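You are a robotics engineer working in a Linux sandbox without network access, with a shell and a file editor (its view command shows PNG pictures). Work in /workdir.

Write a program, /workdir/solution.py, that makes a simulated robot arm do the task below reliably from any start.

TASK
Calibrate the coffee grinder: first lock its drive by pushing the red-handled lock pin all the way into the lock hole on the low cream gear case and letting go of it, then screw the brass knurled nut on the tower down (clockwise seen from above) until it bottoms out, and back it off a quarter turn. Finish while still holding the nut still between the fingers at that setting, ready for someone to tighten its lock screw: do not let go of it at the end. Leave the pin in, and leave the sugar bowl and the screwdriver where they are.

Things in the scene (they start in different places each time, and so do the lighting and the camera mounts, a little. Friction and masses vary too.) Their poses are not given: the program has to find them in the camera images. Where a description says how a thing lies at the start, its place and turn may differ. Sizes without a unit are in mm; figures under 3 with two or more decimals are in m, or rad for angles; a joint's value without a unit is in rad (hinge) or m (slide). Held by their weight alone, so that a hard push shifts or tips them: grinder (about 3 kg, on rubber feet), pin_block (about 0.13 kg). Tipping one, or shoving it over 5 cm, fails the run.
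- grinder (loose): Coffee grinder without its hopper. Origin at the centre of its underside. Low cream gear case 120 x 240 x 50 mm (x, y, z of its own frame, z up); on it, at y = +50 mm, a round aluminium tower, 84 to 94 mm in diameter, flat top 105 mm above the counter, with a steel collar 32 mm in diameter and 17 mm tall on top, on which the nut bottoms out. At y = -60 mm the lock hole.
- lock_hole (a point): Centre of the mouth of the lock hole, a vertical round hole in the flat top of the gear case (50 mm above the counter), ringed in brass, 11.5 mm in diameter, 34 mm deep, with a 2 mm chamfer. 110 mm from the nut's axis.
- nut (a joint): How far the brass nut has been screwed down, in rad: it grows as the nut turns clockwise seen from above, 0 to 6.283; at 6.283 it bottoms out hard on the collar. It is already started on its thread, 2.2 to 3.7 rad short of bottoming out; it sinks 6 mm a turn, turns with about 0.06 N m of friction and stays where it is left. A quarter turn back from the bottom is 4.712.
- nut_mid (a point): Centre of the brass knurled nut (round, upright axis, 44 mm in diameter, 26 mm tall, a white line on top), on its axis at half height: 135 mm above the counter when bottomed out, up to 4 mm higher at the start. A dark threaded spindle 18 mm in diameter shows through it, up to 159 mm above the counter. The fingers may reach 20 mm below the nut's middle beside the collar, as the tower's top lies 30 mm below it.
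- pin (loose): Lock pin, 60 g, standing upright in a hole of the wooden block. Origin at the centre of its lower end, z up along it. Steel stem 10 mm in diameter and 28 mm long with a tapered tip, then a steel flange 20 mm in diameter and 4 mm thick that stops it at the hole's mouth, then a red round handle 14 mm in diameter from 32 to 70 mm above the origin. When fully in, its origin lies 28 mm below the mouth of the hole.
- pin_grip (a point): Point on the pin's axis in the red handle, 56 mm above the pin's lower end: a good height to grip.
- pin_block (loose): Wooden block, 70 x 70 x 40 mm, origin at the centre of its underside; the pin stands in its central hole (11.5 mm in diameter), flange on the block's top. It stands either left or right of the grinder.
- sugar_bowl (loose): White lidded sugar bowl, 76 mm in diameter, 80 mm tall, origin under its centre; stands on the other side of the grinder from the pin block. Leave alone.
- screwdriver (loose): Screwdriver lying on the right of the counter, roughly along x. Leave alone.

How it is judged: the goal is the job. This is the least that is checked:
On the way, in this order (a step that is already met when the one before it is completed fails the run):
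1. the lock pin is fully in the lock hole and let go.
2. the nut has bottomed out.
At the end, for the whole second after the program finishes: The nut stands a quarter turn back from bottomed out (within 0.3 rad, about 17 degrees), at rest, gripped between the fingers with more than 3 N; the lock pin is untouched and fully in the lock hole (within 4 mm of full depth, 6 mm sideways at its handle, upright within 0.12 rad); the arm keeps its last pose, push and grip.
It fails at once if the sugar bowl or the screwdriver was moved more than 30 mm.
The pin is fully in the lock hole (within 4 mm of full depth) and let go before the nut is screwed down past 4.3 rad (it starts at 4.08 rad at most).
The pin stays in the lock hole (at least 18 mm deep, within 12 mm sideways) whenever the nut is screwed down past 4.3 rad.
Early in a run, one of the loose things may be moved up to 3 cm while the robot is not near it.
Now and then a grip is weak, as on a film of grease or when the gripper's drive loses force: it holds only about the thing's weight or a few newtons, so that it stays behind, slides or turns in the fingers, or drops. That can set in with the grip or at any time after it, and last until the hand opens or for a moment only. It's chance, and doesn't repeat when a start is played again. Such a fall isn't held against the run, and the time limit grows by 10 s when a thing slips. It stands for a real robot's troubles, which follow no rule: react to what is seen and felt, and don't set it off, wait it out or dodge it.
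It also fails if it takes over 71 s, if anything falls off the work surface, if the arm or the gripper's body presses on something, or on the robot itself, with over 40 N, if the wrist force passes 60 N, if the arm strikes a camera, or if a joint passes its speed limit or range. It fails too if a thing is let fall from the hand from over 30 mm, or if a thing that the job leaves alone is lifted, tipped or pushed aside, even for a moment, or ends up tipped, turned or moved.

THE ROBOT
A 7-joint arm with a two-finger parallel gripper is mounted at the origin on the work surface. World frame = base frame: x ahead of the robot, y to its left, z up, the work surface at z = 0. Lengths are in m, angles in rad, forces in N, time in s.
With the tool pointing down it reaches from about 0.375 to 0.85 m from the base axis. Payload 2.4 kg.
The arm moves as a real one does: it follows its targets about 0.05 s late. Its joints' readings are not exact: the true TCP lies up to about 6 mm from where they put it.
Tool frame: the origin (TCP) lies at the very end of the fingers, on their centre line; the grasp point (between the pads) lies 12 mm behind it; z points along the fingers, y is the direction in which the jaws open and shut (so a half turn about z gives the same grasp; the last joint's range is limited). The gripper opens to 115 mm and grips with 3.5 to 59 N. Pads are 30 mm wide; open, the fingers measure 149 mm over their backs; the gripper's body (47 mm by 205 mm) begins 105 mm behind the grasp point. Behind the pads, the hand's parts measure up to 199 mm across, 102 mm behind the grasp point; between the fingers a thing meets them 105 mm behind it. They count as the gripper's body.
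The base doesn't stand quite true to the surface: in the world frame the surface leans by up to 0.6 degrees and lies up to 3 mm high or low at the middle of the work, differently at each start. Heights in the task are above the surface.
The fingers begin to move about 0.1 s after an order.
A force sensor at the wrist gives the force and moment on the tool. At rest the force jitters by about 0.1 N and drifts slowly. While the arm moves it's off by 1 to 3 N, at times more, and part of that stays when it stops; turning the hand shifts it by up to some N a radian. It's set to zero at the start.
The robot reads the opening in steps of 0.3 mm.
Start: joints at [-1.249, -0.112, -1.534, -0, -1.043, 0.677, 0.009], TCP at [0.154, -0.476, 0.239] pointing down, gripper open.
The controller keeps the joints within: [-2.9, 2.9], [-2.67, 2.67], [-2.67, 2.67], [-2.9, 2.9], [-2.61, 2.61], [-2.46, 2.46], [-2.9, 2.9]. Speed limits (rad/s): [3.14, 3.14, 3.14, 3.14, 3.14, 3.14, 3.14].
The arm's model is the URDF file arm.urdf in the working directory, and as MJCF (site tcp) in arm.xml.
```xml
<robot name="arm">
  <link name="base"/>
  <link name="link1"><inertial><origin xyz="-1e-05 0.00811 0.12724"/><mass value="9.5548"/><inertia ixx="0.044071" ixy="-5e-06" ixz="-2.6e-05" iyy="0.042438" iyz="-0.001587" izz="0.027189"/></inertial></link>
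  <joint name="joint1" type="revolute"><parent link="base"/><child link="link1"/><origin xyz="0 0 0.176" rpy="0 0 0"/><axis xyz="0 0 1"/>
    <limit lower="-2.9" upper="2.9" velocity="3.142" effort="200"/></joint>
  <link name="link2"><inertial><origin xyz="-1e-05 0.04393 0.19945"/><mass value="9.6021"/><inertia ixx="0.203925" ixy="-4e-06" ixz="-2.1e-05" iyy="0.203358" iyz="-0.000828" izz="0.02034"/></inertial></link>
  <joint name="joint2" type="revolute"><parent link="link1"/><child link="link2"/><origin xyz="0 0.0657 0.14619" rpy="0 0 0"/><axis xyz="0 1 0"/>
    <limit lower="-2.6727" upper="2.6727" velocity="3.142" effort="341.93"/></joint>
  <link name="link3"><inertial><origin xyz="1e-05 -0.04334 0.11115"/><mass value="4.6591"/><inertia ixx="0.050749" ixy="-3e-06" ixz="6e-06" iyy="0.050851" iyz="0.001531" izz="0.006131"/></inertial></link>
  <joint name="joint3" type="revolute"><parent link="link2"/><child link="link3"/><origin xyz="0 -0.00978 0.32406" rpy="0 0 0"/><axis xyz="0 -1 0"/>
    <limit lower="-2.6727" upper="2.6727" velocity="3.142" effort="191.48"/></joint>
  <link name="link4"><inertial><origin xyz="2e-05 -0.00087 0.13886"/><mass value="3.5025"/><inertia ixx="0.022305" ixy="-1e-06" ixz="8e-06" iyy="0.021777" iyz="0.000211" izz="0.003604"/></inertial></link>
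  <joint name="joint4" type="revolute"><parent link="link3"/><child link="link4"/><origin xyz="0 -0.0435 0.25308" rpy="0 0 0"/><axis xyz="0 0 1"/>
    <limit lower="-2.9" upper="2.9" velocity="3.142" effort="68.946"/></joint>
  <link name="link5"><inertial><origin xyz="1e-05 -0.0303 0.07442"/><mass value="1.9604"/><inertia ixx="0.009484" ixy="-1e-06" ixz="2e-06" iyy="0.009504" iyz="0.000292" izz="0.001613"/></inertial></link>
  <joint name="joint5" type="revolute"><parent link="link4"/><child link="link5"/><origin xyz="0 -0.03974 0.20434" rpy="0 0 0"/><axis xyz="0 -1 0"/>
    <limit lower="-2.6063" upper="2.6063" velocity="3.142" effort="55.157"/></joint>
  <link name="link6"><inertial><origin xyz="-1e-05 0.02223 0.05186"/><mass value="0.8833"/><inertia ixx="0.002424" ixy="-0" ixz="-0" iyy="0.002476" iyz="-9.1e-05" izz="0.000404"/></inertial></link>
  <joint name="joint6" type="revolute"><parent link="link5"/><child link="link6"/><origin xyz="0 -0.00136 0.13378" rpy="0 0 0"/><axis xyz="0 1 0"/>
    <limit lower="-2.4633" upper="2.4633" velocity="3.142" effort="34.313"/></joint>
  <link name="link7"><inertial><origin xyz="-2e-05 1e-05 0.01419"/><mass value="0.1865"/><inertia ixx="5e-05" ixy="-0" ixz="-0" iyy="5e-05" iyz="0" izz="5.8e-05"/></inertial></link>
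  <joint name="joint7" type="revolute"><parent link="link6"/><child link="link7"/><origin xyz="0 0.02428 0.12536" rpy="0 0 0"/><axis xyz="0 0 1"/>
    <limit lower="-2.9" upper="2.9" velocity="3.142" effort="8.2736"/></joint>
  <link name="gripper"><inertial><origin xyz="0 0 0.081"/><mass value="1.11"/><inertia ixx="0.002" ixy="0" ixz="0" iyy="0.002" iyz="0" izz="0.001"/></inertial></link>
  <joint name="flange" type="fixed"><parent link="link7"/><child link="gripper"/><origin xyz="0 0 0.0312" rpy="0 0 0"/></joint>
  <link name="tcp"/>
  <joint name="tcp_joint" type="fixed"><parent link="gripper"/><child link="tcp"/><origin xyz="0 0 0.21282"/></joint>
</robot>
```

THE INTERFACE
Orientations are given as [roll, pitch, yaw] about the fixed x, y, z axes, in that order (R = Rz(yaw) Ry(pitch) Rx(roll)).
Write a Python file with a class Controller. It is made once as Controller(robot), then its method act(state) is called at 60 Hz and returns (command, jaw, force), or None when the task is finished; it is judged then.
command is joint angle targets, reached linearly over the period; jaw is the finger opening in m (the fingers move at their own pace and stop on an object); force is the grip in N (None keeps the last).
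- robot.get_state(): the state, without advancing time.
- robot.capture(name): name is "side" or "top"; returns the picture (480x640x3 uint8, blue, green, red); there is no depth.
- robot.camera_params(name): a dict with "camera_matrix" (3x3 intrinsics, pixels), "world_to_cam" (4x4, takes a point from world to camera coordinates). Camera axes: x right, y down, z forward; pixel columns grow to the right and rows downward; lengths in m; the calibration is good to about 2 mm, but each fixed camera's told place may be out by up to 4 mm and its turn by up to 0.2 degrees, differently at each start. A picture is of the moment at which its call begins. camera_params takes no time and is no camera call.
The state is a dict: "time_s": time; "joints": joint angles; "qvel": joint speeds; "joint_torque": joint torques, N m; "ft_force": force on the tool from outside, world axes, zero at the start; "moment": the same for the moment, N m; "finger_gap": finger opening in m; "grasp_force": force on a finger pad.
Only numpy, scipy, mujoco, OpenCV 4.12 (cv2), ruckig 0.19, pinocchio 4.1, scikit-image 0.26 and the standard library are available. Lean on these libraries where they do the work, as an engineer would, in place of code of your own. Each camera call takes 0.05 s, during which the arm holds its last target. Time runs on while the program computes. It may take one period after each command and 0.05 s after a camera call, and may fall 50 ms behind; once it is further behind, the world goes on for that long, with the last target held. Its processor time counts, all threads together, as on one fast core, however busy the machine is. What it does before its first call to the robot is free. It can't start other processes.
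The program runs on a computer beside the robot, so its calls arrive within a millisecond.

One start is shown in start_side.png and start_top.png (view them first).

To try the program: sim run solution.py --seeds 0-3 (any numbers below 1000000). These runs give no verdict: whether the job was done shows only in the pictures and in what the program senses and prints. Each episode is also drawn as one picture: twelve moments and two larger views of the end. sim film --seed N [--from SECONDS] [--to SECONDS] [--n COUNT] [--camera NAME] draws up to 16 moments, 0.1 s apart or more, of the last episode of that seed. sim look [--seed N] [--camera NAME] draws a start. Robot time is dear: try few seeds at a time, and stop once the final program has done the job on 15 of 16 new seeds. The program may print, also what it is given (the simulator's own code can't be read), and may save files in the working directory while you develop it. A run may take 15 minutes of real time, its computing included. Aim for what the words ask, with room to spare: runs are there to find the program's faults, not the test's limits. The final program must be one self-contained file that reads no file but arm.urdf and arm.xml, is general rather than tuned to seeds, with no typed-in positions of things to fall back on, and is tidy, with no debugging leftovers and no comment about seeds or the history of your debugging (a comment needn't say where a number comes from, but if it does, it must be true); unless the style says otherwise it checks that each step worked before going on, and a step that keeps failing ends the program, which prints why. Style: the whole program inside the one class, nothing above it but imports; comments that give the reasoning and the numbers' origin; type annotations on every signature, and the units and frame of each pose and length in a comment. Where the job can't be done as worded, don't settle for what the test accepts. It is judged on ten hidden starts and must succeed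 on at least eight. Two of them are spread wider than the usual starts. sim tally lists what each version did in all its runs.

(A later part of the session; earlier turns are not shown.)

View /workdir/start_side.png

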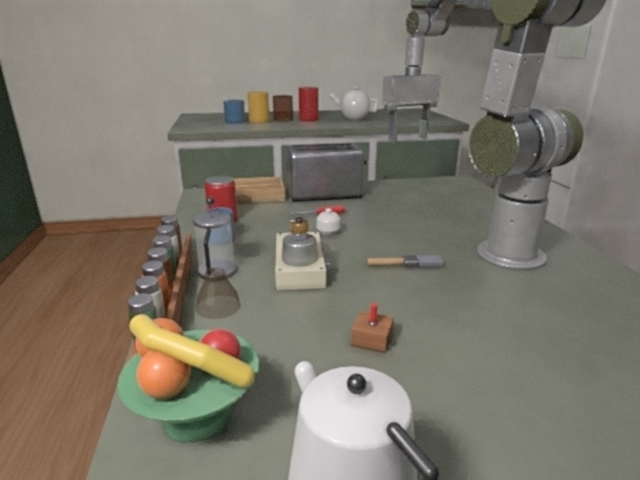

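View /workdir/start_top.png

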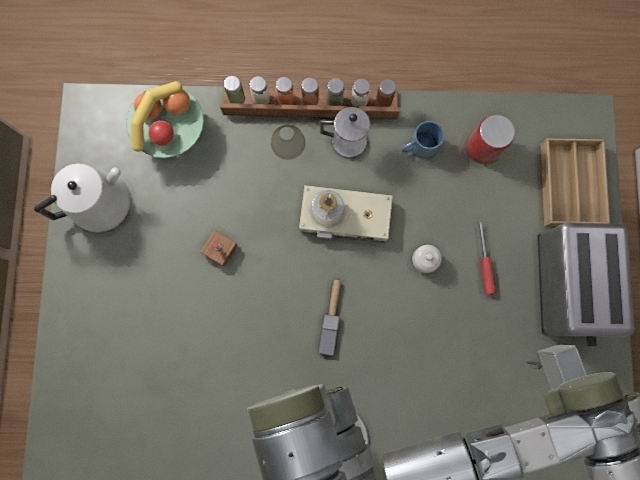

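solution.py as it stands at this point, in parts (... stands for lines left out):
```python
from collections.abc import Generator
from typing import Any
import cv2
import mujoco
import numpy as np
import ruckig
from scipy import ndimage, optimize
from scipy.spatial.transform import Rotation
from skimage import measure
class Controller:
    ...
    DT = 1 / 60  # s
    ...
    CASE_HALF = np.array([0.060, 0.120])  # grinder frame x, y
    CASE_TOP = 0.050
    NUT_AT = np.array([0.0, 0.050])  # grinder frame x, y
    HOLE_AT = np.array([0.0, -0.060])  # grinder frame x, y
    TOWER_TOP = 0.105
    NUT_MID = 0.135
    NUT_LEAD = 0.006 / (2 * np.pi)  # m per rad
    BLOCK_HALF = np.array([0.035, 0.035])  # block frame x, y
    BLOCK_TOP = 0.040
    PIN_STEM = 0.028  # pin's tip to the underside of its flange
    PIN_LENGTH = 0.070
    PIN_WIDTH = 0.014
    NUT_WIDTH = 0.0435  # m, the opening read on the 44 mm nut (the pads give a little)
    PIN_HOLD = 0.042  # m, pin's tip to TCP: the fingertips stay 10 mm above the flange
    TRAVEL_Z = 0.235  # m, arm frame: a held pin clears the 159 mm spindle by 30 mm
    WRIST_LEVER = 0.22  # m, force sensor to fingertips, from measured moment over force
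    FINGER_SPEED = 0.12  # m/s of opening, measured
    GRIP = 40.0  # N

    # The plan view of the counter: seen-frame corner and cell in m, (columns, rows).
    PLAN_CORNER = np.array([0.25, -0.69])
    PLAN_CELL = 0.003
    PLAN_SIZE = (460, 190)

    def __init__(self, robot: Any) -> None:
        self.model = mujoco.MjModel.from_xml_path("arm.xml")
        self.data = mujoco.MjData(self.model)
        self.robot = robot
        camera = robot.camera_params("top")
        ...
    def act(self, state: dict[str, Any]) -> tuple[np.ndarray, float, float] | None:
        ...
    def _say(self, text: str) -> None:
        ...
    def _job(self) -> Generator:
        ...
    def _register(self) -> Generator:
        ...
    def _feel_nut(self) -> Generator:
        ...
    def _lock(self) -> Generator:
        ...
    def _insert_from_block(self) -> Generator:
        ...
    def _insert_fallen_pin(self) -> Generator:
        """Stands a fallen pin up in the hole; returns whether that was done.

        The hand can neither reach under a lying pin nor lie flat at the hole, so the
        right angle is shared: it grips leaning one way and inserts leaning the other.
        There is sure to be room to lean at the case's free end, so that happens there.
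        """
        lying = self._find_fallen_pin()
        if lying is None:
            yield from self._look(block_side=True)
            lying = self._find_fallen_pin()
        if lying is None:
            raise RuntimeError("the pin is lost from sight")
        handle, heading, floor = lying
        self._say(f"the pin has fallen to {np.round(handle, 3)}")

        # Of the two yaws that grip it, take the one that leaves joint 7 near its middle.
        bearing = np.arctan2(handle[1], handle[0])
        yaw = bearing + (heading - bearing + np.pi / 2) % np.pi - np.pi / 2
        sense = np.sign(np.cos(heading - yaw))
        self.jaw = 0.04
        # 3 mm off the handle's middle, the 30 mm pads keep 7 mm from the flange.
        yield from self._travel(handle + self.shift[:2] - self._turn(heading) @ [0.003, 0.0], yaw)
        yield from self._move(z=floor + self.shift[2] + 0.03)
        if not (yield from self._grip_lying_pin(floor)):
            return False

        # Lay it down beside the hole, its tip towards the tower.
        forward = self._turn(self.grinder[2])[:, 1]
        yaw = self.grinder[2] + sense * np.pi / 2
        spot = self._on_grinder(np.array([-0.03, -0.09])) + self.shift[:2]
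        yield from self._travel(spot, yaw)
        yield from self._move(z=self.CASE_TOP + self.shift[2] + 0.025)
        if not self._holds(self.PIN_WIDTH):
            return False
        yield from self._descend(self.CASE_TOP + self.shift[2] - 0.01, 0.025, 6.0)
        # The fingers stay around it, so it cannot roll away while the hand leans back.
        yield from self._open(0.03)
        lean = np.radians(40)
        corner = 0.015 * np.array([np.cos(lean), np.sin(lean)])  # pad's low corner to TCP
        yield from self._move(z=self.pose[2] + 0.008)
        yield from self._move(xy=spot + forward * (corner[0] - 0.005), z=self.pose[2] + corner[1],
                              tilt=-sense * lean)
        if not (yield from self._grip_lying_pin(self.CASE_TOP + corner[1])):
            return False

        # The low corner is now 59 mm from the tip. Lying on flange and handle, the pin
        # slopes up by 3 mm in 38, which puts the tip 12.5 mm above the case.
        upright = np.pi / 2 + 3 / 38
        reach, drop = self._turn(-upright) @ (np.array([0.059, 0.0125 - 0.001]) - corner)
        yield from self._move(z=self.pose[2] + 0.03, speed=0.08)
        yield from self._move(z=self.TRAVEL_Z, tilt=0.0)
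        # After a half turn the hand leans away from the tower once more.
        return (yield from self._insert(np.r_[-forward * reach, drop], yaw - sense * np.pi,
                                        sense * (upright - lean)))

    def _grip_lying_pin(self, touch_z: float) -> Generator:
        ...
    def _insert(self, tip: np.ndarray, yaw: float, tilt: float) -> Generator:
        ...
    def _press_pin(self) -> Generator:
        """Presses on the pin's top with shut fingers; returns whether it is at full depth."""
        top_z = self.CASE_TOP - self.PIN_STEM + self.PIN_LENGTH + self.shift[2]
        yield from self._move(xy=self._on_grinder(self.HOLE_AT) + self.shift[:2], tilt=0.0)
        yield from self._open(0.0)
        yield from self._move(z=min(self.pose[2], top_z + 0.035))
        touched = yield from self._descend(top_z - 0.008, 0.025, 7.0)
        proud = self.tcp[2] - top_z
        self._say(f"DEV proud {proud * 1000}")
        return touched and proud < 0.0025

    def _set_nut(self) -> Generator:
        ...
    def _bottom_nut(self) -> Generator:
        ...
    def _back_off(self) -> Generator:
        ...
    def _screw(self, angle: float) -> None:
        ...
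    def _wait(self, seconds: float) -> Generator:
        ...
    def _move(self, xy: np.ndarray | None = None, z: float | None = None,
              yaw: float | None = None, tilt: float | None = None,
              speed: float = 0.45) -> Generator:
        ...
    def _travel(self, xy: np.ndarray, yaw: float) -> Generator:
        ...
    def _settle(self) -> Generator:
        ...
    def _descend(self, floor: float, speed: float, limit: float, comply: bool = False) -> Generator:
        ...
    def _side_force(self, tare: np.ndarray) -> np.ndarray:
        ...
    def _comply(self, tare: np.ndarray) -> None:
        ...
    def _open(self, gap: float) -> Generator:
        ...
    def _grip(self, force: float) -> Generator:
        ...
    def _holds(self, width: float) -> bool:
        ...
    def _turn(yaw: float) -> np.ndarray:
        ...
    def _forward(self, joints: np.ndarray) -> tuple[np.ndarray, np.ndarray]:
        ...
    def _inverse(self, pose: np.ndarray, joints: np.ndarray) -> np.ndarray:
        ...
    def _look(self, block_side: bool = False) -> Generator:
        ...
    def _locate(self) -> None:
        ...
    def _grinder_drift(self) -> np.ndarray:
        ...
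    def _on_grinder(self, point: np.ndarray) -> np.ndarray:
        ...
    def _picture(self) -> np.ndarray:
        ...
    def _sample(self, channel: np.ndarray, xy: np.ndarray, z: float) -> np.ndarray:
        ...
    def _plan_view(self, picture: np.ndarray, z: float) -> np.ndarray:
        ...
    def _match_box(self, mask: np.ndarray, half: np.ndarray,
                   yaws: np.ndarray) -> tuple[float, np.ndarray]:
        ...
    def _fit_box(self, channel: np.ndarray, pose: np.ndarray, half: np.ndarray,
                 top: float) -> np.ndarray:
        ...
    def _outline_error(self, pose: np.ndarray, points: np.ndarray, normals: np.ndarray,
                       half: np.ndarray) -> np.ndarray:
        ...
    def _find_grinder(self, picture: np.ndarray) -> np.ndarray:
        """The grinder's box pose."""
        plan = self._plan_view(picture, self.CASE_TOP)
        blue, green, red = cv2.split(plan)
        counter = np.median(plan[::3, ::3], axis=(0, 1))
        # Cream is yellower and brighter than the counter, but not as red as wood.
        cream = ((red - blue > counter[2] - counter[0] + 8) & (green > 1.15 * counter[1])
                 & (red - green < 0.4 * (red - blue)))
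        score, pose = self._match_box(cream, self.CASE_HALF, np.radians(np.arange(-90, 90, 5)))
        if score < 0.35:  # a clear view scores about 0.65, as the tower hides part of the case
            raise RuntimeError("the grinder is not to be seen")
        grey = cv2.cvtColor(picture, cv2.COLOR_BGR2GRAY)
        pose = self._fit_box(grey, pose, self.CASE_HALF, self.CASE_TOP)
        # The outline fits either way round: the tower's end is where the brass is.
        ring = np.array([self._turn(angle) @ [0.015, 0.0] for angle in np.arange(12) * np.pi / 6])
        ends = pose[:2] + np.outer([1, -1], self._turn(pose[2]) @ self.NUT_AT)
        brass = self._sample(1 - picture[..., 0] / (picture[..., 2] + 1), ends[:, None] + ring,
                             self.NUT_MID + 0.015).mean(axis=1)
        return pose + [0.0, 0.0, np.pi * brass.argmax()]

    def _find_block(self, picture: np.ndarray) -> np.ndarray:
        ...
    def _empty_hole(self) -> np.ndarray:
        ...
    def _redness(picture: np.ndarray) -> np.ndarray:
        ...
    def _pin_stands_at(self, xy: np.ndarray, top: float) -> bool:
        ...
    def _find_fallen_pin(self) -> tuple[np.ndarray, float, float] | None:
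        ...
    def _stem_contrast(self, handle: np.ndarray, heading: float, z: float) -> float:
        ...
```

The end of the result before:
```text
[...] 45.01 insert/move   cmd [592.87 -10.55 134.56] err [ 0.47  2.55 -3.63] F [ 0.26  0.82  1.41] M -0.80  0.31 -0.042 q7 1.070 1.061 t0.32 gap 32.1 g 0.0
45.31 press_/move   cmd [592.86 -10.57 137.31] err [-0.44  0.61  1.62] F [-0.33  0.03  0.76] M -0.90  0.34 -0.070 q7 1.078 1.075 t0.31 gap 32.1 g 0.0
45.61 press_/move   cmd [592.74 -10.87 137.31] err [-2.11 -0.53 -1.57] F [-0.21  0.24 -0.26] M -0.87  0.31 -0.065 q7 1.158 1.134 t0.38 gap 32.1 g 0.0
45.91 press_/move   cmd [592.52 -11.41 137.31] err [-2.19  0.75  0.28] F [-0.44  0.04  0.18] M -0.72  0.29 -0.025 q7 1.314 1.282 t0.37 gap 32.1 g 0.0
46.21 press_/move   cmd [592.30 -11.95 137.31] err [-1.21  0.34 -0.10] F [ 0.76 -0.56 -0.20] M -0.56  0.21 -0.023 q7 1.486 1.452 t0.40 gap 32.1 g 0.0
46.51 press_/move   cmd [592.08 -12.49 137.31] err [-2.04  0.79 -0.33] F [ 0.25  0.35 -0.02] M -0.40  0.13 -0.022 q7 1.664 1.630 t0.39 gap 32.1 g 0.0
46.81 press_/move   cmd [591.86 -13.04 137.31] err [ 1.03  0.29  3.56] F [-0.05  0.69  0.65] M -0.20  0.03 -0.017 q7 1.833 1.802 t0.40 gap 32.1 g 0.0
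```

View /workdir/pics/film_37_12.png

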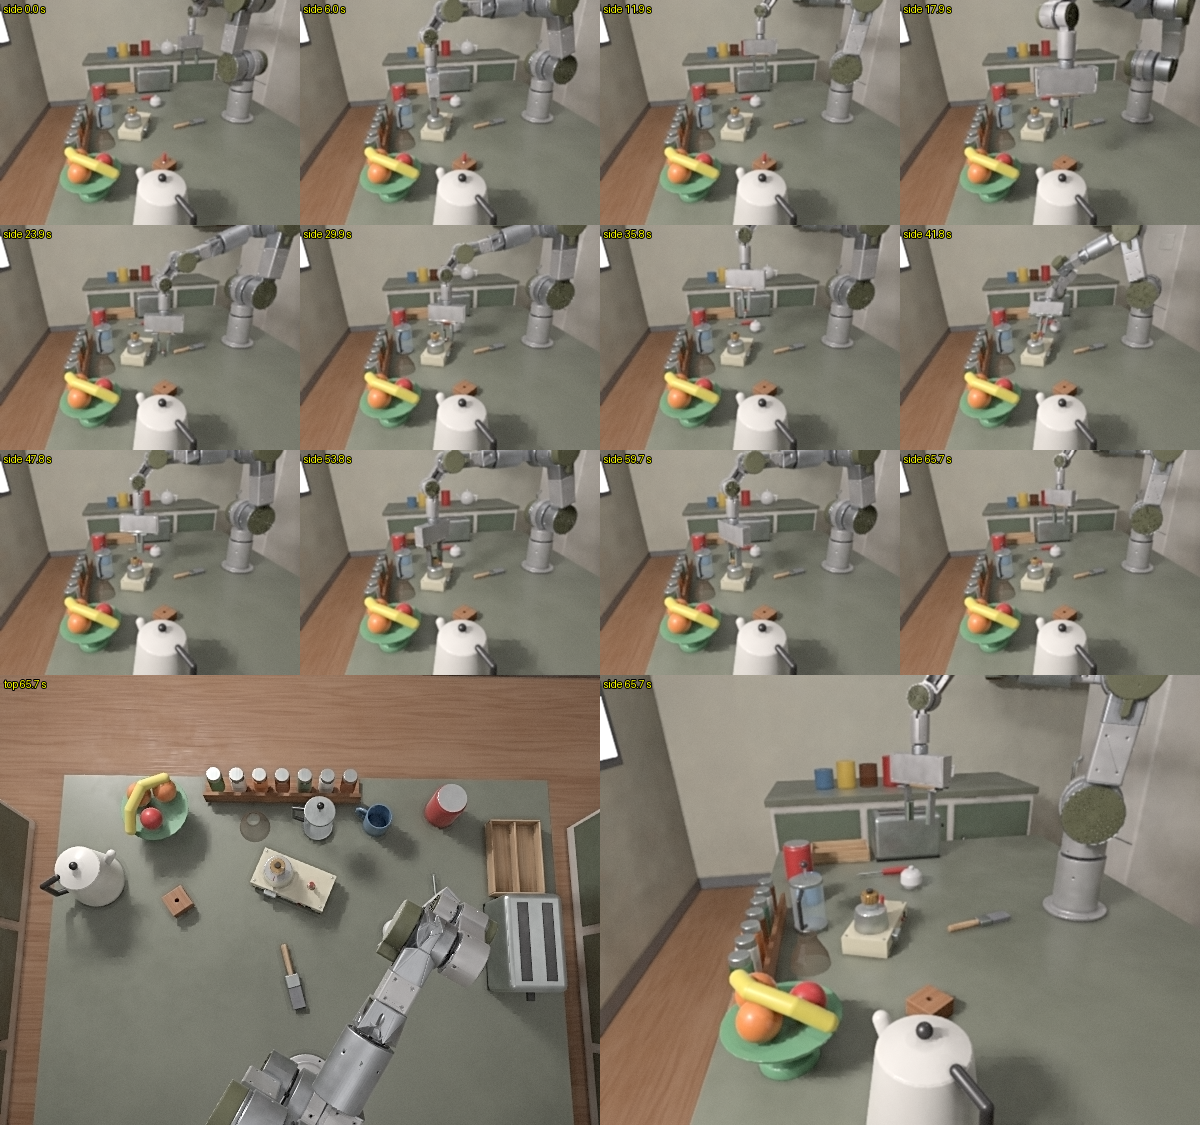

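```bash
cd /workdir; cat > k.py <<'E'
import numpy as np,mujoco
from solution import Controller as C
np.set_printoptions(precision=2,suppress=True,linewidth=200)
c=C.__new__(C); c.model=mujoco.MjModel.from_xml_path('arm.xml'); c.data=mujoco.MjData(c.model)
c.rest_joints=np.array([-1.249,-0.112,-1.534,0,-1.043,0.677,0.009])
def go(q,a,b,M):
    for t in np.linspace(0,1,40): q=c._inverse(a+(b-a)*t,q); M[:]=np.maximum(M,abs(q))
    return q
for r in(.38,.55,.75):
  for d in(-.9,-.6,-.3,0,.2,.4):
    M=np.zeros(7)
    for s in(1,-1):
      for yaw,t in((d+s*np.pi/2,-s*.7),(d-s*np.pi/2,s*.95)):
        p0=np.array([.154,-.476,.239,-1.258,0]);p1=np.array([r,0,.235,yaw,0]);p2=np.array([r,0,.235,yaw,t]);p3=np.array([r,0,.06,yaw,t])
        q=go(c.rest_joints,p0,p1,np.zeros(7)); q=go(q,p1,p2,M); q=go(q,p2,p3,M)
    print(r,d,M)
for r in (.35,.85,.87):
    M=np.zeros(7);p1=np.array([r,0,.235,0,0]);q=go(c.rest_joints,p0,p1,M);print(r,q,c._forward(q)[0])
E
python k.py
```

```text
0.38 -0.9 [1.38 1.18 2.8  0.95 1.3  0.75 2.48]
0.38 -0.6 [1.16 0.74 2.47 0.84 1.22 0.75 2.31]
0.38 -0.3 [0.99 0.54 2.21 0.76 1.25 0.75 2.41]
0.38 0 [0.84 0.48 1.97 0.68 1.33 0.77 2.49]
0.38 0.2 [0.73 0.48 1.83 0.62 1.39 0.79 2.54]
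0.38 0.4 [0.63 0.56 1.83 0.56 1.46 0.82 2.6 ]
0.55 -0.9 [0.74 0.62 2.46 1.12 0.98 0.73 2.48]
0.55 -0.6 [0.77 0.26 2.11 0.98 0.98 0.73 2.18]
0.55 -0.3 [0.72 0.37 1.81 0.86 1.06 0.73 2.23]
0.55 0 [0.64 0.64 1.51 0.79 1.24 0.77 2.3 ]
0.55 0.2 [0.58 0.83 1.42 0.75 1.37 0.82 2.33]
0.55 0.4 [0.51 1.03 1.42 0.72 1.5  0.9  2.36]
0.75 -0.9 [0.46 0.66 1.93 1.23 0.99 0.92 2.48]
0.75 -0.6 [0.53 0.66 1.58 1.05 1.01 0.92 2.18]
0.75 -0.3 [0.54 0.82 1.15 0.92 1.06 0.92 2.  ]
0.75 0 [0.51 1.3  0.67 0.93 1.29 0.92 1.94]
0.75 0.2 [0.46 1.54 0.67 0.96 1.26 1.32 1.94]
0.75 0.4 [0.34 1.6  0.84 0.95 1.03 2.34 2.19]
0.35 [ 0.01 -0.57 -1.89 -0.   -1.15  0.67  0.01] [ 0.35 -0.    0.23]
0.85 [ 0.01  1.13 -0.06  0.   -0.57  1.39  0.01] [ 0.85 -0.    0.23]
0.87 [ 0.01  1.24  0.02  0.   -0.18  1.74  0.01] [ 0.87 -0.    0.23]
```

```bash
cd /workdir; cat > e5.py <<'E'
exec(open('ed.py').read())
s=re.sub(r' *self\._say\(f"DEV.*\n','',s)
rep('''        # Lay it down beside the hole, its tip towards the tower.
        forward = self._turn(self.grinder[2])[:, 1]
        yaw = self.grinder[2] + sense * np.pi / 2
        spot = self._on_grinder(np.array([-0.03, -0.09])) + self.shift[:2]
''','''        # Lay it down beside the hole with its tip roughly towards the tower, but so that
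        # leaning back from the tip neither folds the arm up nor stretches it out.
        spot = self._on_grinder(np.array([-0.03, -0.09])) + self.shift[:2]
        bearing = np.arctan2(spot[1], spot[0])
        course = bearing + np.clip(self.grinder[2] - bearing, -0.5, 0.1)
        forward, yaw = self._turn(course)[:, 1], course + sense * np.pi / 2
''')
body('_set_nut','''
    def _set_nut(self) -> Generator[None, None, None]:
        """Bottoms the nut, backs it off a quarter turn and keeps hold of it."""
        nut = self._on_grinder(self.NUT_AT) + self.shift[:2]  # m, arm frame
        # Joint 7 is the hand's bearing less its yaw. Starting it at -2.2 leaves room
        # for the longest way down, 3.7 rad, in one grip.
        wound = np.arctan2(nut[1], nut[0]) + 2.2
        yield from self._move(z=self.NUT_MID + 0.045 + self.shift[2])  # 21 mm over the spindle
        self.jaw = 0.06
        yield from self._move(xy=nut, yaw=wound)
        # The grasp point, 12 mm behind the TCP, goes to the nut's middle.
        if (yield from self._descend(self.NUT_MID - 0.012 + self.shift[2], 0.08, 12.0)):
            raise RuntimeError("the fingers do not fit around the nut")
        for _ in range(4):
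            yield from self._move(z=self.NUT_MID - 0.012 + self.shift[2], yaw=wound)
            yield from self._settle()
            yield from self._grip(self.GRIP)
            if not self._holds(self.NUT_WIDTH):
                self._say("the fingers did not shut on the nut")
            elif not (yield from self._bottom_nut()):
                self._say("the fingers slipped before the nut bottomed out")
            elif not (yield from self._back_off()):
                self._say("the fingers slipped while backing off")
            else:
                self._say("holding the nut a quarter turn back")
                return
            yield from self._open(0.06)
        raise RuntimeError("the nut keeps slipping in the fingers")
''')
body('_back_off','''
    def _back_off(self) -> Generator[None, None, bool]:
        """Turns the nut back a quarter turn; returns whether it followed and is still held.

        Slip hardly shows in the moment, which is small anyway. So the hand presses down
        and lets the thread lift it: a grip that gives way lets the hand slide down.
        """
        press = 0.0035  # m of command below the hand, measured to give about 10 N
        self.pose[2] -= press
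        yield from self._wait(0.5)
        start_z = self.tcp[2]
        for _ in range(100):
            self._screw(-np.pi / 2 / 100)
            yield
        yield from self._wait(0.3)
        # Of the thread's 1.5 mm, a firm grip was measured to pass on 1.3 to 1.45 mm.
        lifted = 0.00115 < self.tcp[2] - start_z < 0.0018
        pressing = self.tcp[2] - self.pose[2] > 0.7 * press
        self.pose[2] = self.tcp[2]
        yield from self._wait(0.3)
        return lifted and pressing and self.state["grasp_force"] > 10.0
''')
rep("proud < 0.0025","proud < 0.002")
rep('np.array([0.25, -0.69])','np.array([0.20, -0.69])');rep('(460, 190)','(460, 210)')
rep("if score < 0.35:  # a clear view scores about 0.65, as the tower hides part of the case","if score < 0.25:  # a clear view scores 0.45 to 0.7, as the tower hides part of the case")
done()
E
python e5.py; cat solution.py
```

```text
from collections.abc import Generator
from typing import Any

import cv2
import mujoco
import numpy as np
import ruckig
from scipy import ndimage, optimize
from scipy.spatial.transform import Rotation
from skimage import measure


class Controller:
    """Locks the grinder with the pin, bottoms the nut and holds it a quarter turn back.

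    Camera and arm together may be out by over 10 mm, more than the hole's chamfer
    takes up. So the top camera gives the layout, and feeling for the nut (without
    turning it) gives the shift between the camera's world and the arm's.

    Units are m, rad, N, N m and s throughout. Frames:
      seen   the world frame as the top camera tells it, heights above the counter;
      arm    the world frame as the joint readings tell it: arm = seen + self.shift.
    A hand pose is [x, y, z, yaw, tilt] of the TCP in the arm frame. At yaw = tilt = 0
    the fingers point down and shut along y; tilt is a turn about that jaw axis.
    A box pose is [x, y, yaw] of a box's centre in the seen frame.
    The steps are generators that yield once per control period.
    """

    DT = 1 / 60  # s

    # Sizes from the task text, m. Heights are above the counter.
    CASE_HALF = np.array([0.060, 0.120])  # grinder frame x, y
    CASE_TOP = 0.050
    NUT_AT = np.array([0.0, 0.050])  # grinder frame x, y
    HOLE_AT = np.array([0.0, -0.060])  # grinder frame x, y
    TOWER_TOP = 0.105
    NUT_MID = 0.135
    NUT_LEAD = 0.006 / (2 * np.pi)  # m per rad
    BLOCK_HALF = np.array([0.035, 0.035])  # block frame x, y
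    BLOCK_TOP = 0.040
    PIN_STEM = 0.028  # pin's tip to the underside of its flange
    PIN_LENGTH = 0.070
    PIN_WIDTH = 0.014

    NUT_WIDTH = 0.0435  # m, the opening read on the 44 mm nut (the pads give a little)
    PIN_HOLD = 0.042  # m, pin's tip to TCP: the fingertips stay 10 mm above the flange
    TRAVEL_Z = 0.235  # m, arm frame: a held pin clears the 159 mm spindle by 30 mm
    WRIST_LEVER = 0.22  # m, force sensor to fingertips, from measured moment over force
    FINGER_SPEED = 0.12  # m/s of opening, measured
    GRIP = 40.0  # N

    # The plan view of the counter: seen-frame corner and cell in m, (columns, rows).
    PLAN_CORNER = np.array([0.20, -0.69])
    PLAN_CELL = 0.003
    PLAN_SIZE = (460, 210)

    def __init__(self, robot: Any) -> None:
        self.model = mujoco.MjModel.from_xml_path("arm.xml")
        self.data = mujoco.MjData(self.model)
        self.robot = robot
        camera = robot.camera_params("top")
        world_to_cam = np.asarray(camera["world_to_cam"])
        self.projection = camera["camera_matrix"] @ world_to_cam[:3]  # seen m -> pixels
        self.eye = np.linalg.inv(world_to_cam)[:3, 3]  # m, seen frame

        self.state = robot.get_state()
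        self.joints = np.array(self.state["joints"])  # rad, the command
        self.rest_joints = self.joints.copy()
        self.tcp, axes = self._forward(self.joints)  # m, arm frame, as measured
        self.pose = np.r_[self.tcp, np.arctan2(-axes[0, 1], axes[1, 1]), 0.0]  # commanded
        self.jaw, self.force = self.state["finger_gap"], self.GRIP  # m, N

        self.shift = np.zeros(3)  # m, seen frame to arm frame
        self.grinder, self.block = np.zeros(3), np.zeros(3)  # box poses, set by every look
        self.view = self.first_view = np.zeros((0, 0, 3))  # top pictures: last look, first look
        self.steps = self._job()

    def act(self, state: dict[str, Any]) -> tuple[np.ndarray, float, float] | None:
        self.state = state
        self.tcp = self._forward(state["joints"])[0]
        try:
            next(self.steps)
        except StopIteration:
            return None
        except RuntimeError as reason:
            self._say(f"giving up: {reason}")
            return None
        self.joints = self._inverse(self.pose, self.joints)
        return self.joints, self.jaw, self.force

    def _say(self, text: str) -> None:
        print(f"{self.state['time_s']:5.1f} s  {text}")

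    # ------------------------------------------------------------------ the job

    def _job(self) -> Generator:
        self._locate()
        self.first_view = self.view
        yield from self._register()
        yield from self._lock()
        yield from self._set_nut()

    def _register(self) -> Generator:
        """Sets self.shift by feeling for the nut where the camera sees it."""
        for _ in range(3):
            touch = yield from self._feel_nut()
            yield from self._look()
            # The shift only counts if the grinder is seen now where it stood when felt.
            seen = self._on_grinder(self.NUT_AT)
            if touch is not None and np.linalg.norm(touch[1] - seen) < 0.0025:
                self.shift = touch[0] - np.r_[seen, self.TOWER_TOP]
                self._say(f"nut felt {np.round(self.shift * 1000, 1)} mm from where it is seen")
                return
            self._say("the nut was not where it had been seen")
        raise RuntimeError("the nut cannot be found by touch")

    def _feel_nut(self) -> Generator:
        """Returns the centre of the tower's top as felt (m, arm frame) and the nut's x, y
        as seen meanwhile (m, seen frame), or None if the fingers did not meet it."""
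        seen = self._on_grinder(self.NUT_AT)
        self.jaw = 0.11
        yield from self._travel(seen, 0.0)
        # With heights still 9 mm unsure, the first stop is above the spindle, and the
        # second beside the nut but above the tower. At both, follow a moved grinder.
        yield from self._move(z=self.NUT_MID + 0.04)
        yield from self._settle()
        yield from self._move(xy=seen + self._grinder_drift())
        if (yield from self._descend(self.NUT_MID - 0.008, 0.06, 12.0)):
            return None
        seen = seen + self._grinder_drift()
        self.jaw = 0.085
        yield from self._move(xy=seen)
        # Two light pinches at right angles; a pinch exerts no moment about the axis.
        for yaw, release in ((0.0, 0.085), (np.pi / 2, 0.056)):
            yield from self._move(yaw=yaw)
            yield from self._wait(0.1)
            tare = self.state["moment"].copy()
            yield from self._grip(4.0)
            # The first finger to touch stops both, so spare opening is twice the offset.
            across = self._turn(yaw)[:, 1]
            spare = self.state["finger_gap"] - self.NUT_WIDTH
            centre = self.tcp[:2] + np.sign(self._side_force(tare) @ across) * across * spare / 2
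            step = (centre - self.pose[:2]) @ across
            self.jaw = max(release, self.state["finger_gap"] + 0.006)
            yield from self._wait(0.2)
            yield from self._move(xy=self.pose[:2] + step * across)
            # Over 16 mm off, the other pinch has the nut on the edge of the 30 mm pads.
            if spare < -0.003 or abs(step) > 0.016:
                return None
        # 56 mm apart, the fingertips land on the flat of the tower's top.
        yield from self._open(0.056)
        if not (yield from self._descend(self.TOWER_TOP - 0.014, 0.025, 6.0)):
            return None
        return np.r_[self.pose[:2], self.tcp[2]], seen

    def _lock(self) -> Generator:
        """Leaves the pin fully in the lock hole, taking it from wherever it is."""
        for _ in range(4):
            if self._pin_stands_at(self.block[:2], self.BLOCK_TOP):
                inserted = yield from self._insert_from_block()
            elif self._pin_stands_at(self._on_grinder(self.HOLE_AT), self.CASE_TOP):
                inserted = True
            else:
                inserted = yield from self._insert_fallen_pin()
            if inserted and (yield from self._press_pin()):
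                self._say("the pin is fully in and let go")
                return
            self._say("the pin is not in: looking for it")
            yield from self._open(0.04)
            yield from self._look()
        raise RuntimeError("the pin cannot be brought into the lock hole")

    def _insert_from_block(self) -> Generator:
        """Moves the pin from the block into the hole; returns whether that was done."""
        self.jaw = 0.06
        # Jaws along x keep the wide gripper body away from the counter's two ends.
        yield from self._travel(self.block[:2] + self.shift[:2], np.pi / 2)
        hold_z = self.BLOCK_TOP - self.PIN_STEM + self.PIN_HOLD + self.shift[2]
        yield from self._move(z=hold_z + 0.04)
        yield from self._settle()
        if (yield from self._descend(hold_z, 0.06, 12.0)):
            return False
        yield from self._settle()
        yield from self._grip(self.GRIP)
        gripped_at = self.tcp[:2]
        yield from self._move(z=hold_z + 0.035, speed=0.08)
        yield from self._look()
        if not self._holds(self.PIN_WIDTH):
            return False
        # The jaws centre the pin one way only. Where it sits along the pads is told by
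        # the hole it came out of; the hand's quarter turn takes that from y to x.
        aside = (self._empty_hole() + self.shift[:2] - gripped_at)[1]
        return (yield from self._insert(np.array([aside, 0.0, -self.PIN_HOLD]), 0.0, 0.0))

    def _insert_fallen_pin(self) -> Generator:
        """Stands a fallen pin up in the hole; returns whether that was done.

        The hand can neither reach under a lying pin nor lie flat at the hole, so the
        right angle is shared: it grips leaning one way and inserts leaning the other.
        There is sure to be room to lean at the case's free end, so that happens there.
        """
        lying = self._find_fallen_pin()
        if lying is None:
            yield from self._look(block_side=True)
            lying = self._find_fallen_pin()
        if lying is None:
            raise RuntimeError("the pin is lost from sight")
        handle, heading, floor = lying
        self._say(f"the pin has fallen to {np.round(handle, 3)}")

        # Of the two yaws that grip it, take the one that leaves joint 7 near its middle.
        bearing = np.arctan2(handle[1], handle[0])
        yaw = bearing + (heading - bearing + np.pi / 2) % np.pi - np.pi / 2
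        sense = np.sign(np.cos(heading - yaw))
        self.jaw = 0.04
        # 3 mm off the handle's middle, the 30 mm pads keep 7 mm from the flange.
        yield from self._travel(handle + self.shift[:2] - self._turn(heading) @ [0.003, 0.0], yaw)
        yield from self._move(z=floor + self.shift[2] + 0.03)
        if not (yield from self._grip_lying_pin(floor)):
            return False

        # Lay it down beside the hole with its tip roughly towards the tower, but so that
        # leaning back from the tip neither folds the arm up nor stretches it out.
        spot = self._on_grinder(np.array([-0.03, -0.09])) + self.shift[:2]
        bearing = np.arctan2(spot[1], spot[0])
        course = bearing + np.clip(self.grinder[2] - bearing, -0.5, 0.1)
        forward, yaw = self._turn(course)[:, 1], course + sense * np.pi / 2
        yield from self._travel(spot, yaw)
        yield from self._move(z=self.CASE_TOP + self.shift[2] + 0.025)
        if not self._holds(self.PIN_WIDTH):
            return False
        yield from self._descend(self.CASE_TOP + self.shift[2] - 0.01, 0.025, 6.0)
        # The fingers stay around it, so it cannot roll away while the hand leans back.
        yield from self._open(0.03)
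        lean = np.radians(40)
        corner = 0.015 * np.array([np.cos(lean), np.sin(lean)])  # pad's low corner to TCP
        yield from self._move(z=self.pose[2] + 0.008)
        yield from self._move(xy=spot + forward * (corner[0] - 0.005), z=self.pose[2] + corner[1],
                              tilt=-sense * lean)
        if not (yield from self._grip_lying_pin(self.CASE_TOP + corner[1])):
            return False

        # The low corner is now 59 mm from the tip. Lying on flange and handle, the pin
        # slopes up by 3 mm in 38, which puts the tip 12.5 mm above the case.
        upright = np.pi / 2 + 3 / 38
        reach, drop = self._turn(-upright) @ (np.array([0.059, 0.0125 - 0.001]) - corner)
        yield from self._move(z=self.pose[2] + 0.03, speed=0.08)
        yield from self._move(z=self.TRAVEL_Z, tilt=0.0)
        # After a half turn the hand leans away from the tower once more.
        return (yield from self._insert(np.r_[-forward * reach, drop], yaw - sense * np.pi,
                                        sense * (upright - lean)))

    def _grip_lying_pin(self, touch_z: float) -> Generator:
        """Touches down at about TCP height touch_z (m above the counter), rises 1 mm and
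        grips; returns whether the handle is between the fingers."""
        yield from self._settle()
        yield from self._descend(touch_z + self.shift[2] - 0.012, 0.025, 6.0)
        yield from self._move(z=self.pose[2] + 0.001)
        yield from self._wait(0.3)
        yield from self._grip(self.GRIP)
        return self._holds(self.PIN_WIDTH)

    def _insert(self, tip: np.ndarray, yaw: float, tilt: float) -> Generator:
        """Pushes the held pin into the hole and lets go; returns whether that was done.
        At this yaw and tilt the pin is upright, with its tip at TCP + tip (m, arm frame)."""
        aim = self._on_grinder(self.HOLE_AT) + self.shift[:2] - tip[:2]
        mouth_z = self.CASE_TOP + self.shift[2] - tip[2]
        yield from self._travel(aim, yaw)
        yield from self._move(tilt=tilt)
        yield from self._move(z=mouth_z + 0.03)
        yield from self._settle()
        # Chamfer and taper take up about 3.5 mm, so tries 5 mm apart leave no gaps.
        # The pin's place is least sure along the pads, so those tries come first.
        for step in ((0, 0), (-1, 0), (1, 0), (0, 1), (0, -1), (-1, 1), (1, -1), (-1, -1), (1, 1),
                     (-2, 0), (2, 0)):
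            tare = self.state["moment"].copy()
            yield from self._move(xy=aim + self._turn(yaw) @ step * 0.005)
            yield from self._settle()
            if not self._holds(self.PIN_WIDTH):
                return False
            # A pin that has slid down in the fingers is home early, and resists the side step.
            if np.linalg.norm(self._side_force(tare)) > 4.0:
                yield from self._move(xy=self.tcp[:2])
                break
            # On a leaning hand the push itself makes a moment that would pass for a side force.
            yield from self._descend(mouth_z - self.PIN_STEM - 0.015, 0.03, 12.0, comply=tilt == 0)
            # On the rim it can slide up 10 mm at most, until its flange meets the fingers.
            if self.tcp[2] < mouth_z - 0.015:
                break
            yield from self._move(z=self.tcp[2] + 0.007)
            yield from self._settle()
        else:
            raise RuntimeError("the pin does not find the lock hole")
        yield from self._open(0.032)
        yield from self._move(z=self.tcp[2] + tip[2] + self.PIN_LENGTH + 0.012 + 0.03 * abs(tilt))
        return True

    def _press_pin(self) -> Generator:
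< truncated lines 299-416 >
...       return
            yield

    def _descend(self, floor: float, speed: float, limit: float, comply: bool = False) -> Generator:
        """Lowers the TCP towards floor (m, arm frame) at speed (m/s); returns whether
        something pushed back with limit (N) first."""
        forces = []
        for _ in range(6):
            forces.append(self.state["ft_force"][2])
            yield
        lift, tare = np.mean(forces), self.state["moment"].copy()
        while self.pose[2] > floor:
            self.pose[2] = max(floor, self.pose[2] - speed * self.DT)
            if comply:
                self._comply(tare)
            yield
            forces.append(self.state["ft_force"][2])
            if min(forces[-2:]) - lift > limit:
                self.pose[2] = self.tcp[2]
                return True
        return False

    def _side_force(self, tare: np.ndarray) -> np.ndarray:
        """Level force on the fingertips (N, arm frame x, y) since the moment was tare.
        The moment over the long lever is several times steadier than the force reading."""
        moment = self.state["moment"] - tare
        return np.array([-moment[1], moment[0]]) / self.WRIST_LEVER

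    def _comply(self, tare: np.ndarray) -> None:
        """Gives way to a level force over 0.5 N. Against the arm's measured 2 N/mm,
        2 mm/s per N lets such a force die away in about a quarter of a second."""
        force = self._side_force(tare)
        excess = np.clip(force - np.clip(force, -0.5, 0.5), -8.0, 8.0)
        self.pose[:2] += 0.002 * excess * self.DT

    def _open(self, gap: float) -> Generator:
        """Sets the free fingers to gap (m) and waits for them."""
        self.jaw = gap
        for _ in range(75):
            if abs(self.state["finger_gap"] - gap) < 0.002:
                return
            yield

    def _grip(self, force: float) -> Generator:
        """Shuts the fingers with force (N) and waits until they have stood for 0.15 s."""
        self.jaw, self.force = 0.0, force
        yield from self._wait(0.15)
        gaps: list[float] = []
        while len(gaps) < 90 and (len(gaps) < 10 or np.ptp(gaps[-10:]) > 0.0015):
            gaps.append(self.state["finger_gap"])
            yield

    def _holds(self, width: float) -> bool:
        """Whether the fingers stand on something of this width (m)."""
        return abs(self.state["finger_gap"] - width) < 0.003

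    # --------------------------------------------------------------- kinematics

    @staticmethod
    def _turn(yaw: float) -> np.ndarray:
        return np.array([[np.cos(yaw), -np.sin(yaw)], [np.sin(yaw), np.cos(yaw)]])

    def _forward(self, joints: np.ndarray) -> tuple[np.ndarray, np.ndarray]:
        """The TCP's place (m) and axes in the arm frame."""
        self.data.qpos[:] = joints
        mujoco.mj_kinematics(self.model, self.data)
        site = self.data.site("tcp")
        return site.xpos.copy(), site.xmat.reshape(3, 3).copy()

    def _inverse(self, pose: np.ndarray, joints: np.ndarray) -> np.ndarray:
        """Joint angles for a hand pose, by Newton steps from nearby ones. The spare
        freedom keeps joint 6 as it started, so the readings' error changes only slowly."""
        goal = Rotation.from_euler("ZY", [pose[3], np.pi + pose[4]]).as_matrix()
        jacobian = np.zeros((6, 7))
        for _ in range(2):
            place, axes = self._forward(joints)
            mujoco.mj_comPos(self.model, self.data)
            mujoco.mj_jacSite(self.model, self.data, jacobian[:3], jacobian[3:], 0)
            error = np.r_[pose[:3] - place, Rotation.from_matrix(goal @ axes.T).as_rotvec()]
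            posture = np.zeros(7)
            posture[5] = 0.1 * (self.rest_joints[5] - joints[5])
            joints = joints + posture + np.linalg.pinv(jacobian) @ (error - jacobian @ posture)
        return joints

    # ------------------------------------------------------------------- vision

    def _look(self, block_side: bool = False) -> Generator:
        """Swings the arm to the side away from the block and finds things anew: at 0.6 rad
        of bearing from the grinder it hides neither from the top camera. From the block's
        side, only a new picture is taken, to see what the arm was hiding."""
        bearing = np.arctan2(self.grinder[1], self.grinder[0])
        side = np.sign(self.grinder[1] - self.block[1]) * (-1 if block_side else 1)
        spot = self._turn(bearing + side * 0.6) @ [0.5, 0.0]
        yield from self._travel(spot, np.clip(self.pose[3], 0.0, np.pi / 2))
        if block_side:
            self.view = self._picture()
        else:
            self._locate()

    def _locate(self) -> None:
        """Finds the grinder and the block in a new picture, kept as self.view."""
        self.view = self._picture()
        self.grinder, self.block = self._find_grinder(self.view), self._find_block(self.view)

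    def _grinder_drift(self) -> np.ndarray:
        """How far the grinder has slid since the last look (m, seen frame x, y), zero if
        that cannot be told. Follows the case's corner that lies farthest to the side of
        the nut, as the arm leaves that one in view while the hand is at the nut."""
        corners = [self._on_grinder(self.CASE_HALF * [side, -1]) for side in (1, -1)]
        corner = max(corners, key=lambda xy: abs(xy[1] - self._on_grinder(self.NUT_AT)[1]))
        grid = corner + np.mgrid[-60:61, -60:61].transpose(1, 2, 0) * 0.001
        before, now = (self._sample(picture[..., 2], grid, self.CASE_TOP)
                       for picture in (self.view, self._picture()))
        scores = cv2.matchTemplate(now, before[38:-38, 38:-38], cv2.TM_CCOEFF_NORMED)
        _, score, _, cell = cv2.minMaxLoc(scores)
        return (np.flip(cell) - 38) * 0.001 if score > 0.8 else np.zeros(2)

    def _on_grinder(self, point: np.ndarray) -> np.ndarray:
        """Grinder-frame x, y to seen-frame x, y (m)."""
        return self.grinder[:2] + self._turn(self.grinder[2]) @ point

    def _picture(self) -> np.ndarray:
        return self.robot.capture("top").astype(np.float32)

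    def _sample(self, channel: np.ndarray, xy: np.ndarray, z: float) -> np.ndarray:
        """A one-channel picture's values at seen-frame points xy[..., 2], height z (m)."""
        rays = xy @ self.projection[:, :2].T + self.projection[:, 2] * z + self.projection[:, 3]
        rays = rays.reshape(-1, 3)
        rows_columns = [rays[:, 1] / rays[:, 2], rays[:, 0] / rays[:, 2]]
        return ndimage.map_coordinates(channel, rows_columns, order=1).reshape(xy.shape[:-1])

    def _plan_view(self, picture: np.ndarray, z: float) -> np.ndarray:
        """The picture laid flat at height z (m): rows run along x, columns along y."""
        cell, (x, y) = self.PLAN_CELL, self.PLAN_CORNER
        to_world = np.array([[0, cell, x], [cell, 0, y], [0, 0, z], [0, 0, 1]])
        return cv2.warpPerspective(picture, self.projection @ to_world, self.PLAN_SIZE,
                                   flags=cv2.WARP_INVERSE_MAP | cv2.INTER_LINEAR)

    def _match_box(self, mask: np.ndarray, half: np.ndarray,
                   yaws: np.ndarray) -> tuple[float, np.ndarray]:
        """The box pose whose inside a plan-view mask fills best while leaving a 15 mm
        border free, and its score (1 is perfect). half is the half size in m."""
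        reach = int((np.hypot(*half) + 0.015) / self.PLAN_CELL)
        grid = np.mgrid[-reach:reach + 1, -reach:reach + 1].transpose(1, 2, 0) * self.PLAN_CELL
        matches = []
        for yaw in yaws:
            outside = (np.abs(grid @ self._turn(yaw)) - half).max(axis=-1)
            body, border = outside < 0, (outside > 0.003) & (outside < 0.015)
            kernel = (body / body.sum() - border / border.sum()).astype(np.float32)
            _, score, _, cell = cv2.minMaxLoc(cv2.filter2D(mask.astype(np.float32), -1, kernel))
            matches.append((score, np.r_[self.PLAN_CORNER + self.PLAN_CELL * np.flip(cell), yaw]))
        return max(matches, key=lambda match: match[0])

    def _fit_box(self, channel: np.ndarray, pose: np.ndarray, half: np.ndarray,
                 top: float) -> np.ndarray:
        """Refines a box pose on the edges of its top (height top, m), where channel drops
        to the counter's value. Edges with their wall in view are left out: shading and
        knobs blur them."""
        for reach in (0.012, 0.005):
            axes, points, normals = self._turn(pose[2]), [], []
            for normal in np.array([[1, 0], [-1, 0], [0, 1], [0, -1]]):
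                if (self.eye[:2] - pose[:2]) @ axes @ normal > abs(normal @ half):
                    continue
                along = normal[::-1]
                span = abs(along @ half) - 0.007
                stations = normal * half + np.arange(-span, span, 0.003)[:, None] * along
                probes = stations[:, None] + np.arange(-reach, reach, 0.00025)[:, None] * normal
                probes = probes @ axes.T + pose[:2]
                profiles = self._sample(channel, probes, top)
                slope = ndimage.gaussian_filter1d(profiles, 6, order=1, mode="nearest")
                points.extend(probes[np.arange(len(probes)), slope.argmin(axis=1)])
                normals.extend([normal] * len(probes))
            pose = optimize.least_squares(self._outline_error, pose, loss="soft_l1", f_scale=0.0005,
                                          args=(np.array(points), np.array(normals), half)).x
        return pose

    def _outline_error(self, pose: np.ndarray, points: np.ndarray, normals: np.ndarray,
                       half: np.ndarray) -> np.ndarray:
        """How far (m) each seen-frame point lies outside its edge of the box."""
        local = (points - pose[:2]) @ self._turn(pose[2])
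        return (local * normals).sum(axis=1) - np.abs(normals) @ half

    def _find_grinder(self, picture: np.ndarray) -> np.ndarray:
        """The grinder's box pose."""
        plan = self._plan_view(picture, self.CASE_TOP)
        blue, green, red = cv2.split(plan)
        counter = np.median(plan[::3, ::3], axis=(0, 1))
        # Cream is yellower and brighter than the counter, but not as red as wood.
        cream = ((red - blue > counter[2] - counter[0] + 8) & (green > 1.15 * counter[1])
                 & (red - green < 0.4 * (red - blue)))
        score, pose = self._match_box(cream, self.CASE_HALF, np.radians(np.arange(-90, 90, 5)))
        if score < 0.25:  # a clear view scores 0.45 to 0.7, as the tower hides part of the case
            raise RuntimeError("the grinder is not to be seen")
        grey = cv2.cvtColor(picture, cv2.COLOR_BGR2GRAY)
        pose = self._fit_box(grey, pose, self.CASE_HALF, self.CASE_TOP)
        # The outline fits either way round: the tower's end is where the brass is.
        ring = np.array([self._turn(angle) @ [0.015, 0.0] for angle in np.arange(12) * np.pi / 6])
        ends = pose[:2] + np.outer([1, -1], self._turn(pose[2]) @ self.NUT_AT)
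        brass = self._sample(1 - picture[..., 0] / (picture[..., 2] + 1), ends[:, None] + ring,
                             self.NUT_MID + 0.015).mean(axis=1)
        return pose + [0.0, 0.0, np.pi * brass.argmax()]

    def _find_block(self, picture: np.ndarray) -> np.ndarray:
        """The pin block's box pose."""
        blue, green, red = cv2.split(self._plan_view(picture, self.BLOCK_TOP))
        # Wood is orange-brown: yellower than the red things and paler than an orange.
        wood = ((red - green > 0.12 * red) & (green - blue > 0.12 * (red - blue))
                & (red - blue > 0.25 * red) & (red - blue < 0.7 * red))
        x, y = self.PLAN_CORNER[:, None, None] + self.PLAN_CELL * np.indices(wood.shape)
        wood &= np.hypot(x, y) < 0.9  # beyond the arm's 0.85 m reach stand look-alikes
        score, pose = self._match_box(wood, self.BLOCK_HALF, np.radians(np.arange(0, 90, 10)))
        if score < 0.65:  # a clear view scores over 0.8
            raise RuntimeError("the pin block is not to be seen")
        return self._fit_box(picture[..., 2] - picture[..., 1], pose, self.BLOCK_HALF, self.BLOCK_TOP)

    def _empty_hole(self) -> np.ndarray:
        """The x, y of the block's dark, empty hole in the last look (m, seen frame)."""
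        grid = self.block[:2] + np.mgrid[-14:15, -14:15].transpose(1, 2, 0) * 0.001
        red = self._sample(self.view[..., 2], grid, self.BLOCK_TOP)
        darkness = np.clip((np.median(red) + red.min()) / 2 - red, 0.0, None)
        return np.average(grid.reshape(-1, 2), axis=0, weights=darkness.ravel())

    @staticmethod
    def _redness(picture: np.ndarray) -> np.ndarray:
        """About 0.3 on the pin's handle, under 0.1 on wood, cream and counter."""
        blue, green, red = cv2.split(picture)
        return (red + blue - 2 * green) / (red + 20)

    def _pin_stands_at(self, xy: np.ndarray, top: float) -> bool:
        """Whether the last look shows the handle over a hole at xy, height top (m, seen frame)."""
        grid = xy + np.mgrid[-4:5, -4:5].transpose(1, 2, 0) * 0.001
        return self._sample(self._redness(self.view), grid, top + 0.03).mean() > 0.17

    def _find_fallen_pin(self) -> tuple[np.ndarray, float, float] | None:
        """For a pin lying in the last picture: its handle's x, y, the heading from there to
        its tip, and the height it lies on (m and rad, seen frame). None if there is none."""
        for floor in (self.CASE_TOP, 0.0):
            z = floor + 0.008  # of the handle's axis
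            red, was_red = (self._plan_view(self._redness(picture), z) > 0.15
                            for picture in (self.view, self.first_view))
            for blob in measure.regionprops(measure.label(red), was_red):
                handle = self.PLAN_CORNER + self.PLAN_CELL * np.array(blob.centroid)
                local = (handle - self.grinder[:2]) @ self._turn(self.grinder[2])
                on_case = (np.abs(local) < self.CASE_HALF).all()
                # The handle covers 14 x 38 = 532 mm^2, and was not there at first.
                if (on_case == (floor > 0) and 300e-6 < blob.area * self.PLAN_CELL ** 2 < 1000e-6
                        and blob.intensity_mean < 0.5 and np.linalg.norm(handle) < 0.85):
                    headings = (blob.orientation, blob.orientation + np.pi)
                    return handle, max(headings, key=lambda way: self._stem_contrast(handle, way, z)), floor
        return None

    def _stem_contrast(self, handle: np.ndarray, heading: float, z: float) -> float:
        """How much a stem leading off a handle at x, y, z (m, seen frame) would stand out,
        bright or dark, from both of its sides."""
        grid = np.mgrid[24:47, -13:14].transpose(1, 2, 0) * 0.001 @ self._turn(heading).T + handle
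        across = self._sample(self.view[..., 1], grid, z)
        left, right = across[:, 9:-9] - across[:, :1], across[:, 9:-9] - across[:, -1:]
        return np.maximum(np.minimum(left, right), np.minimum(-left, -right)).max(axis=1).mean()
```

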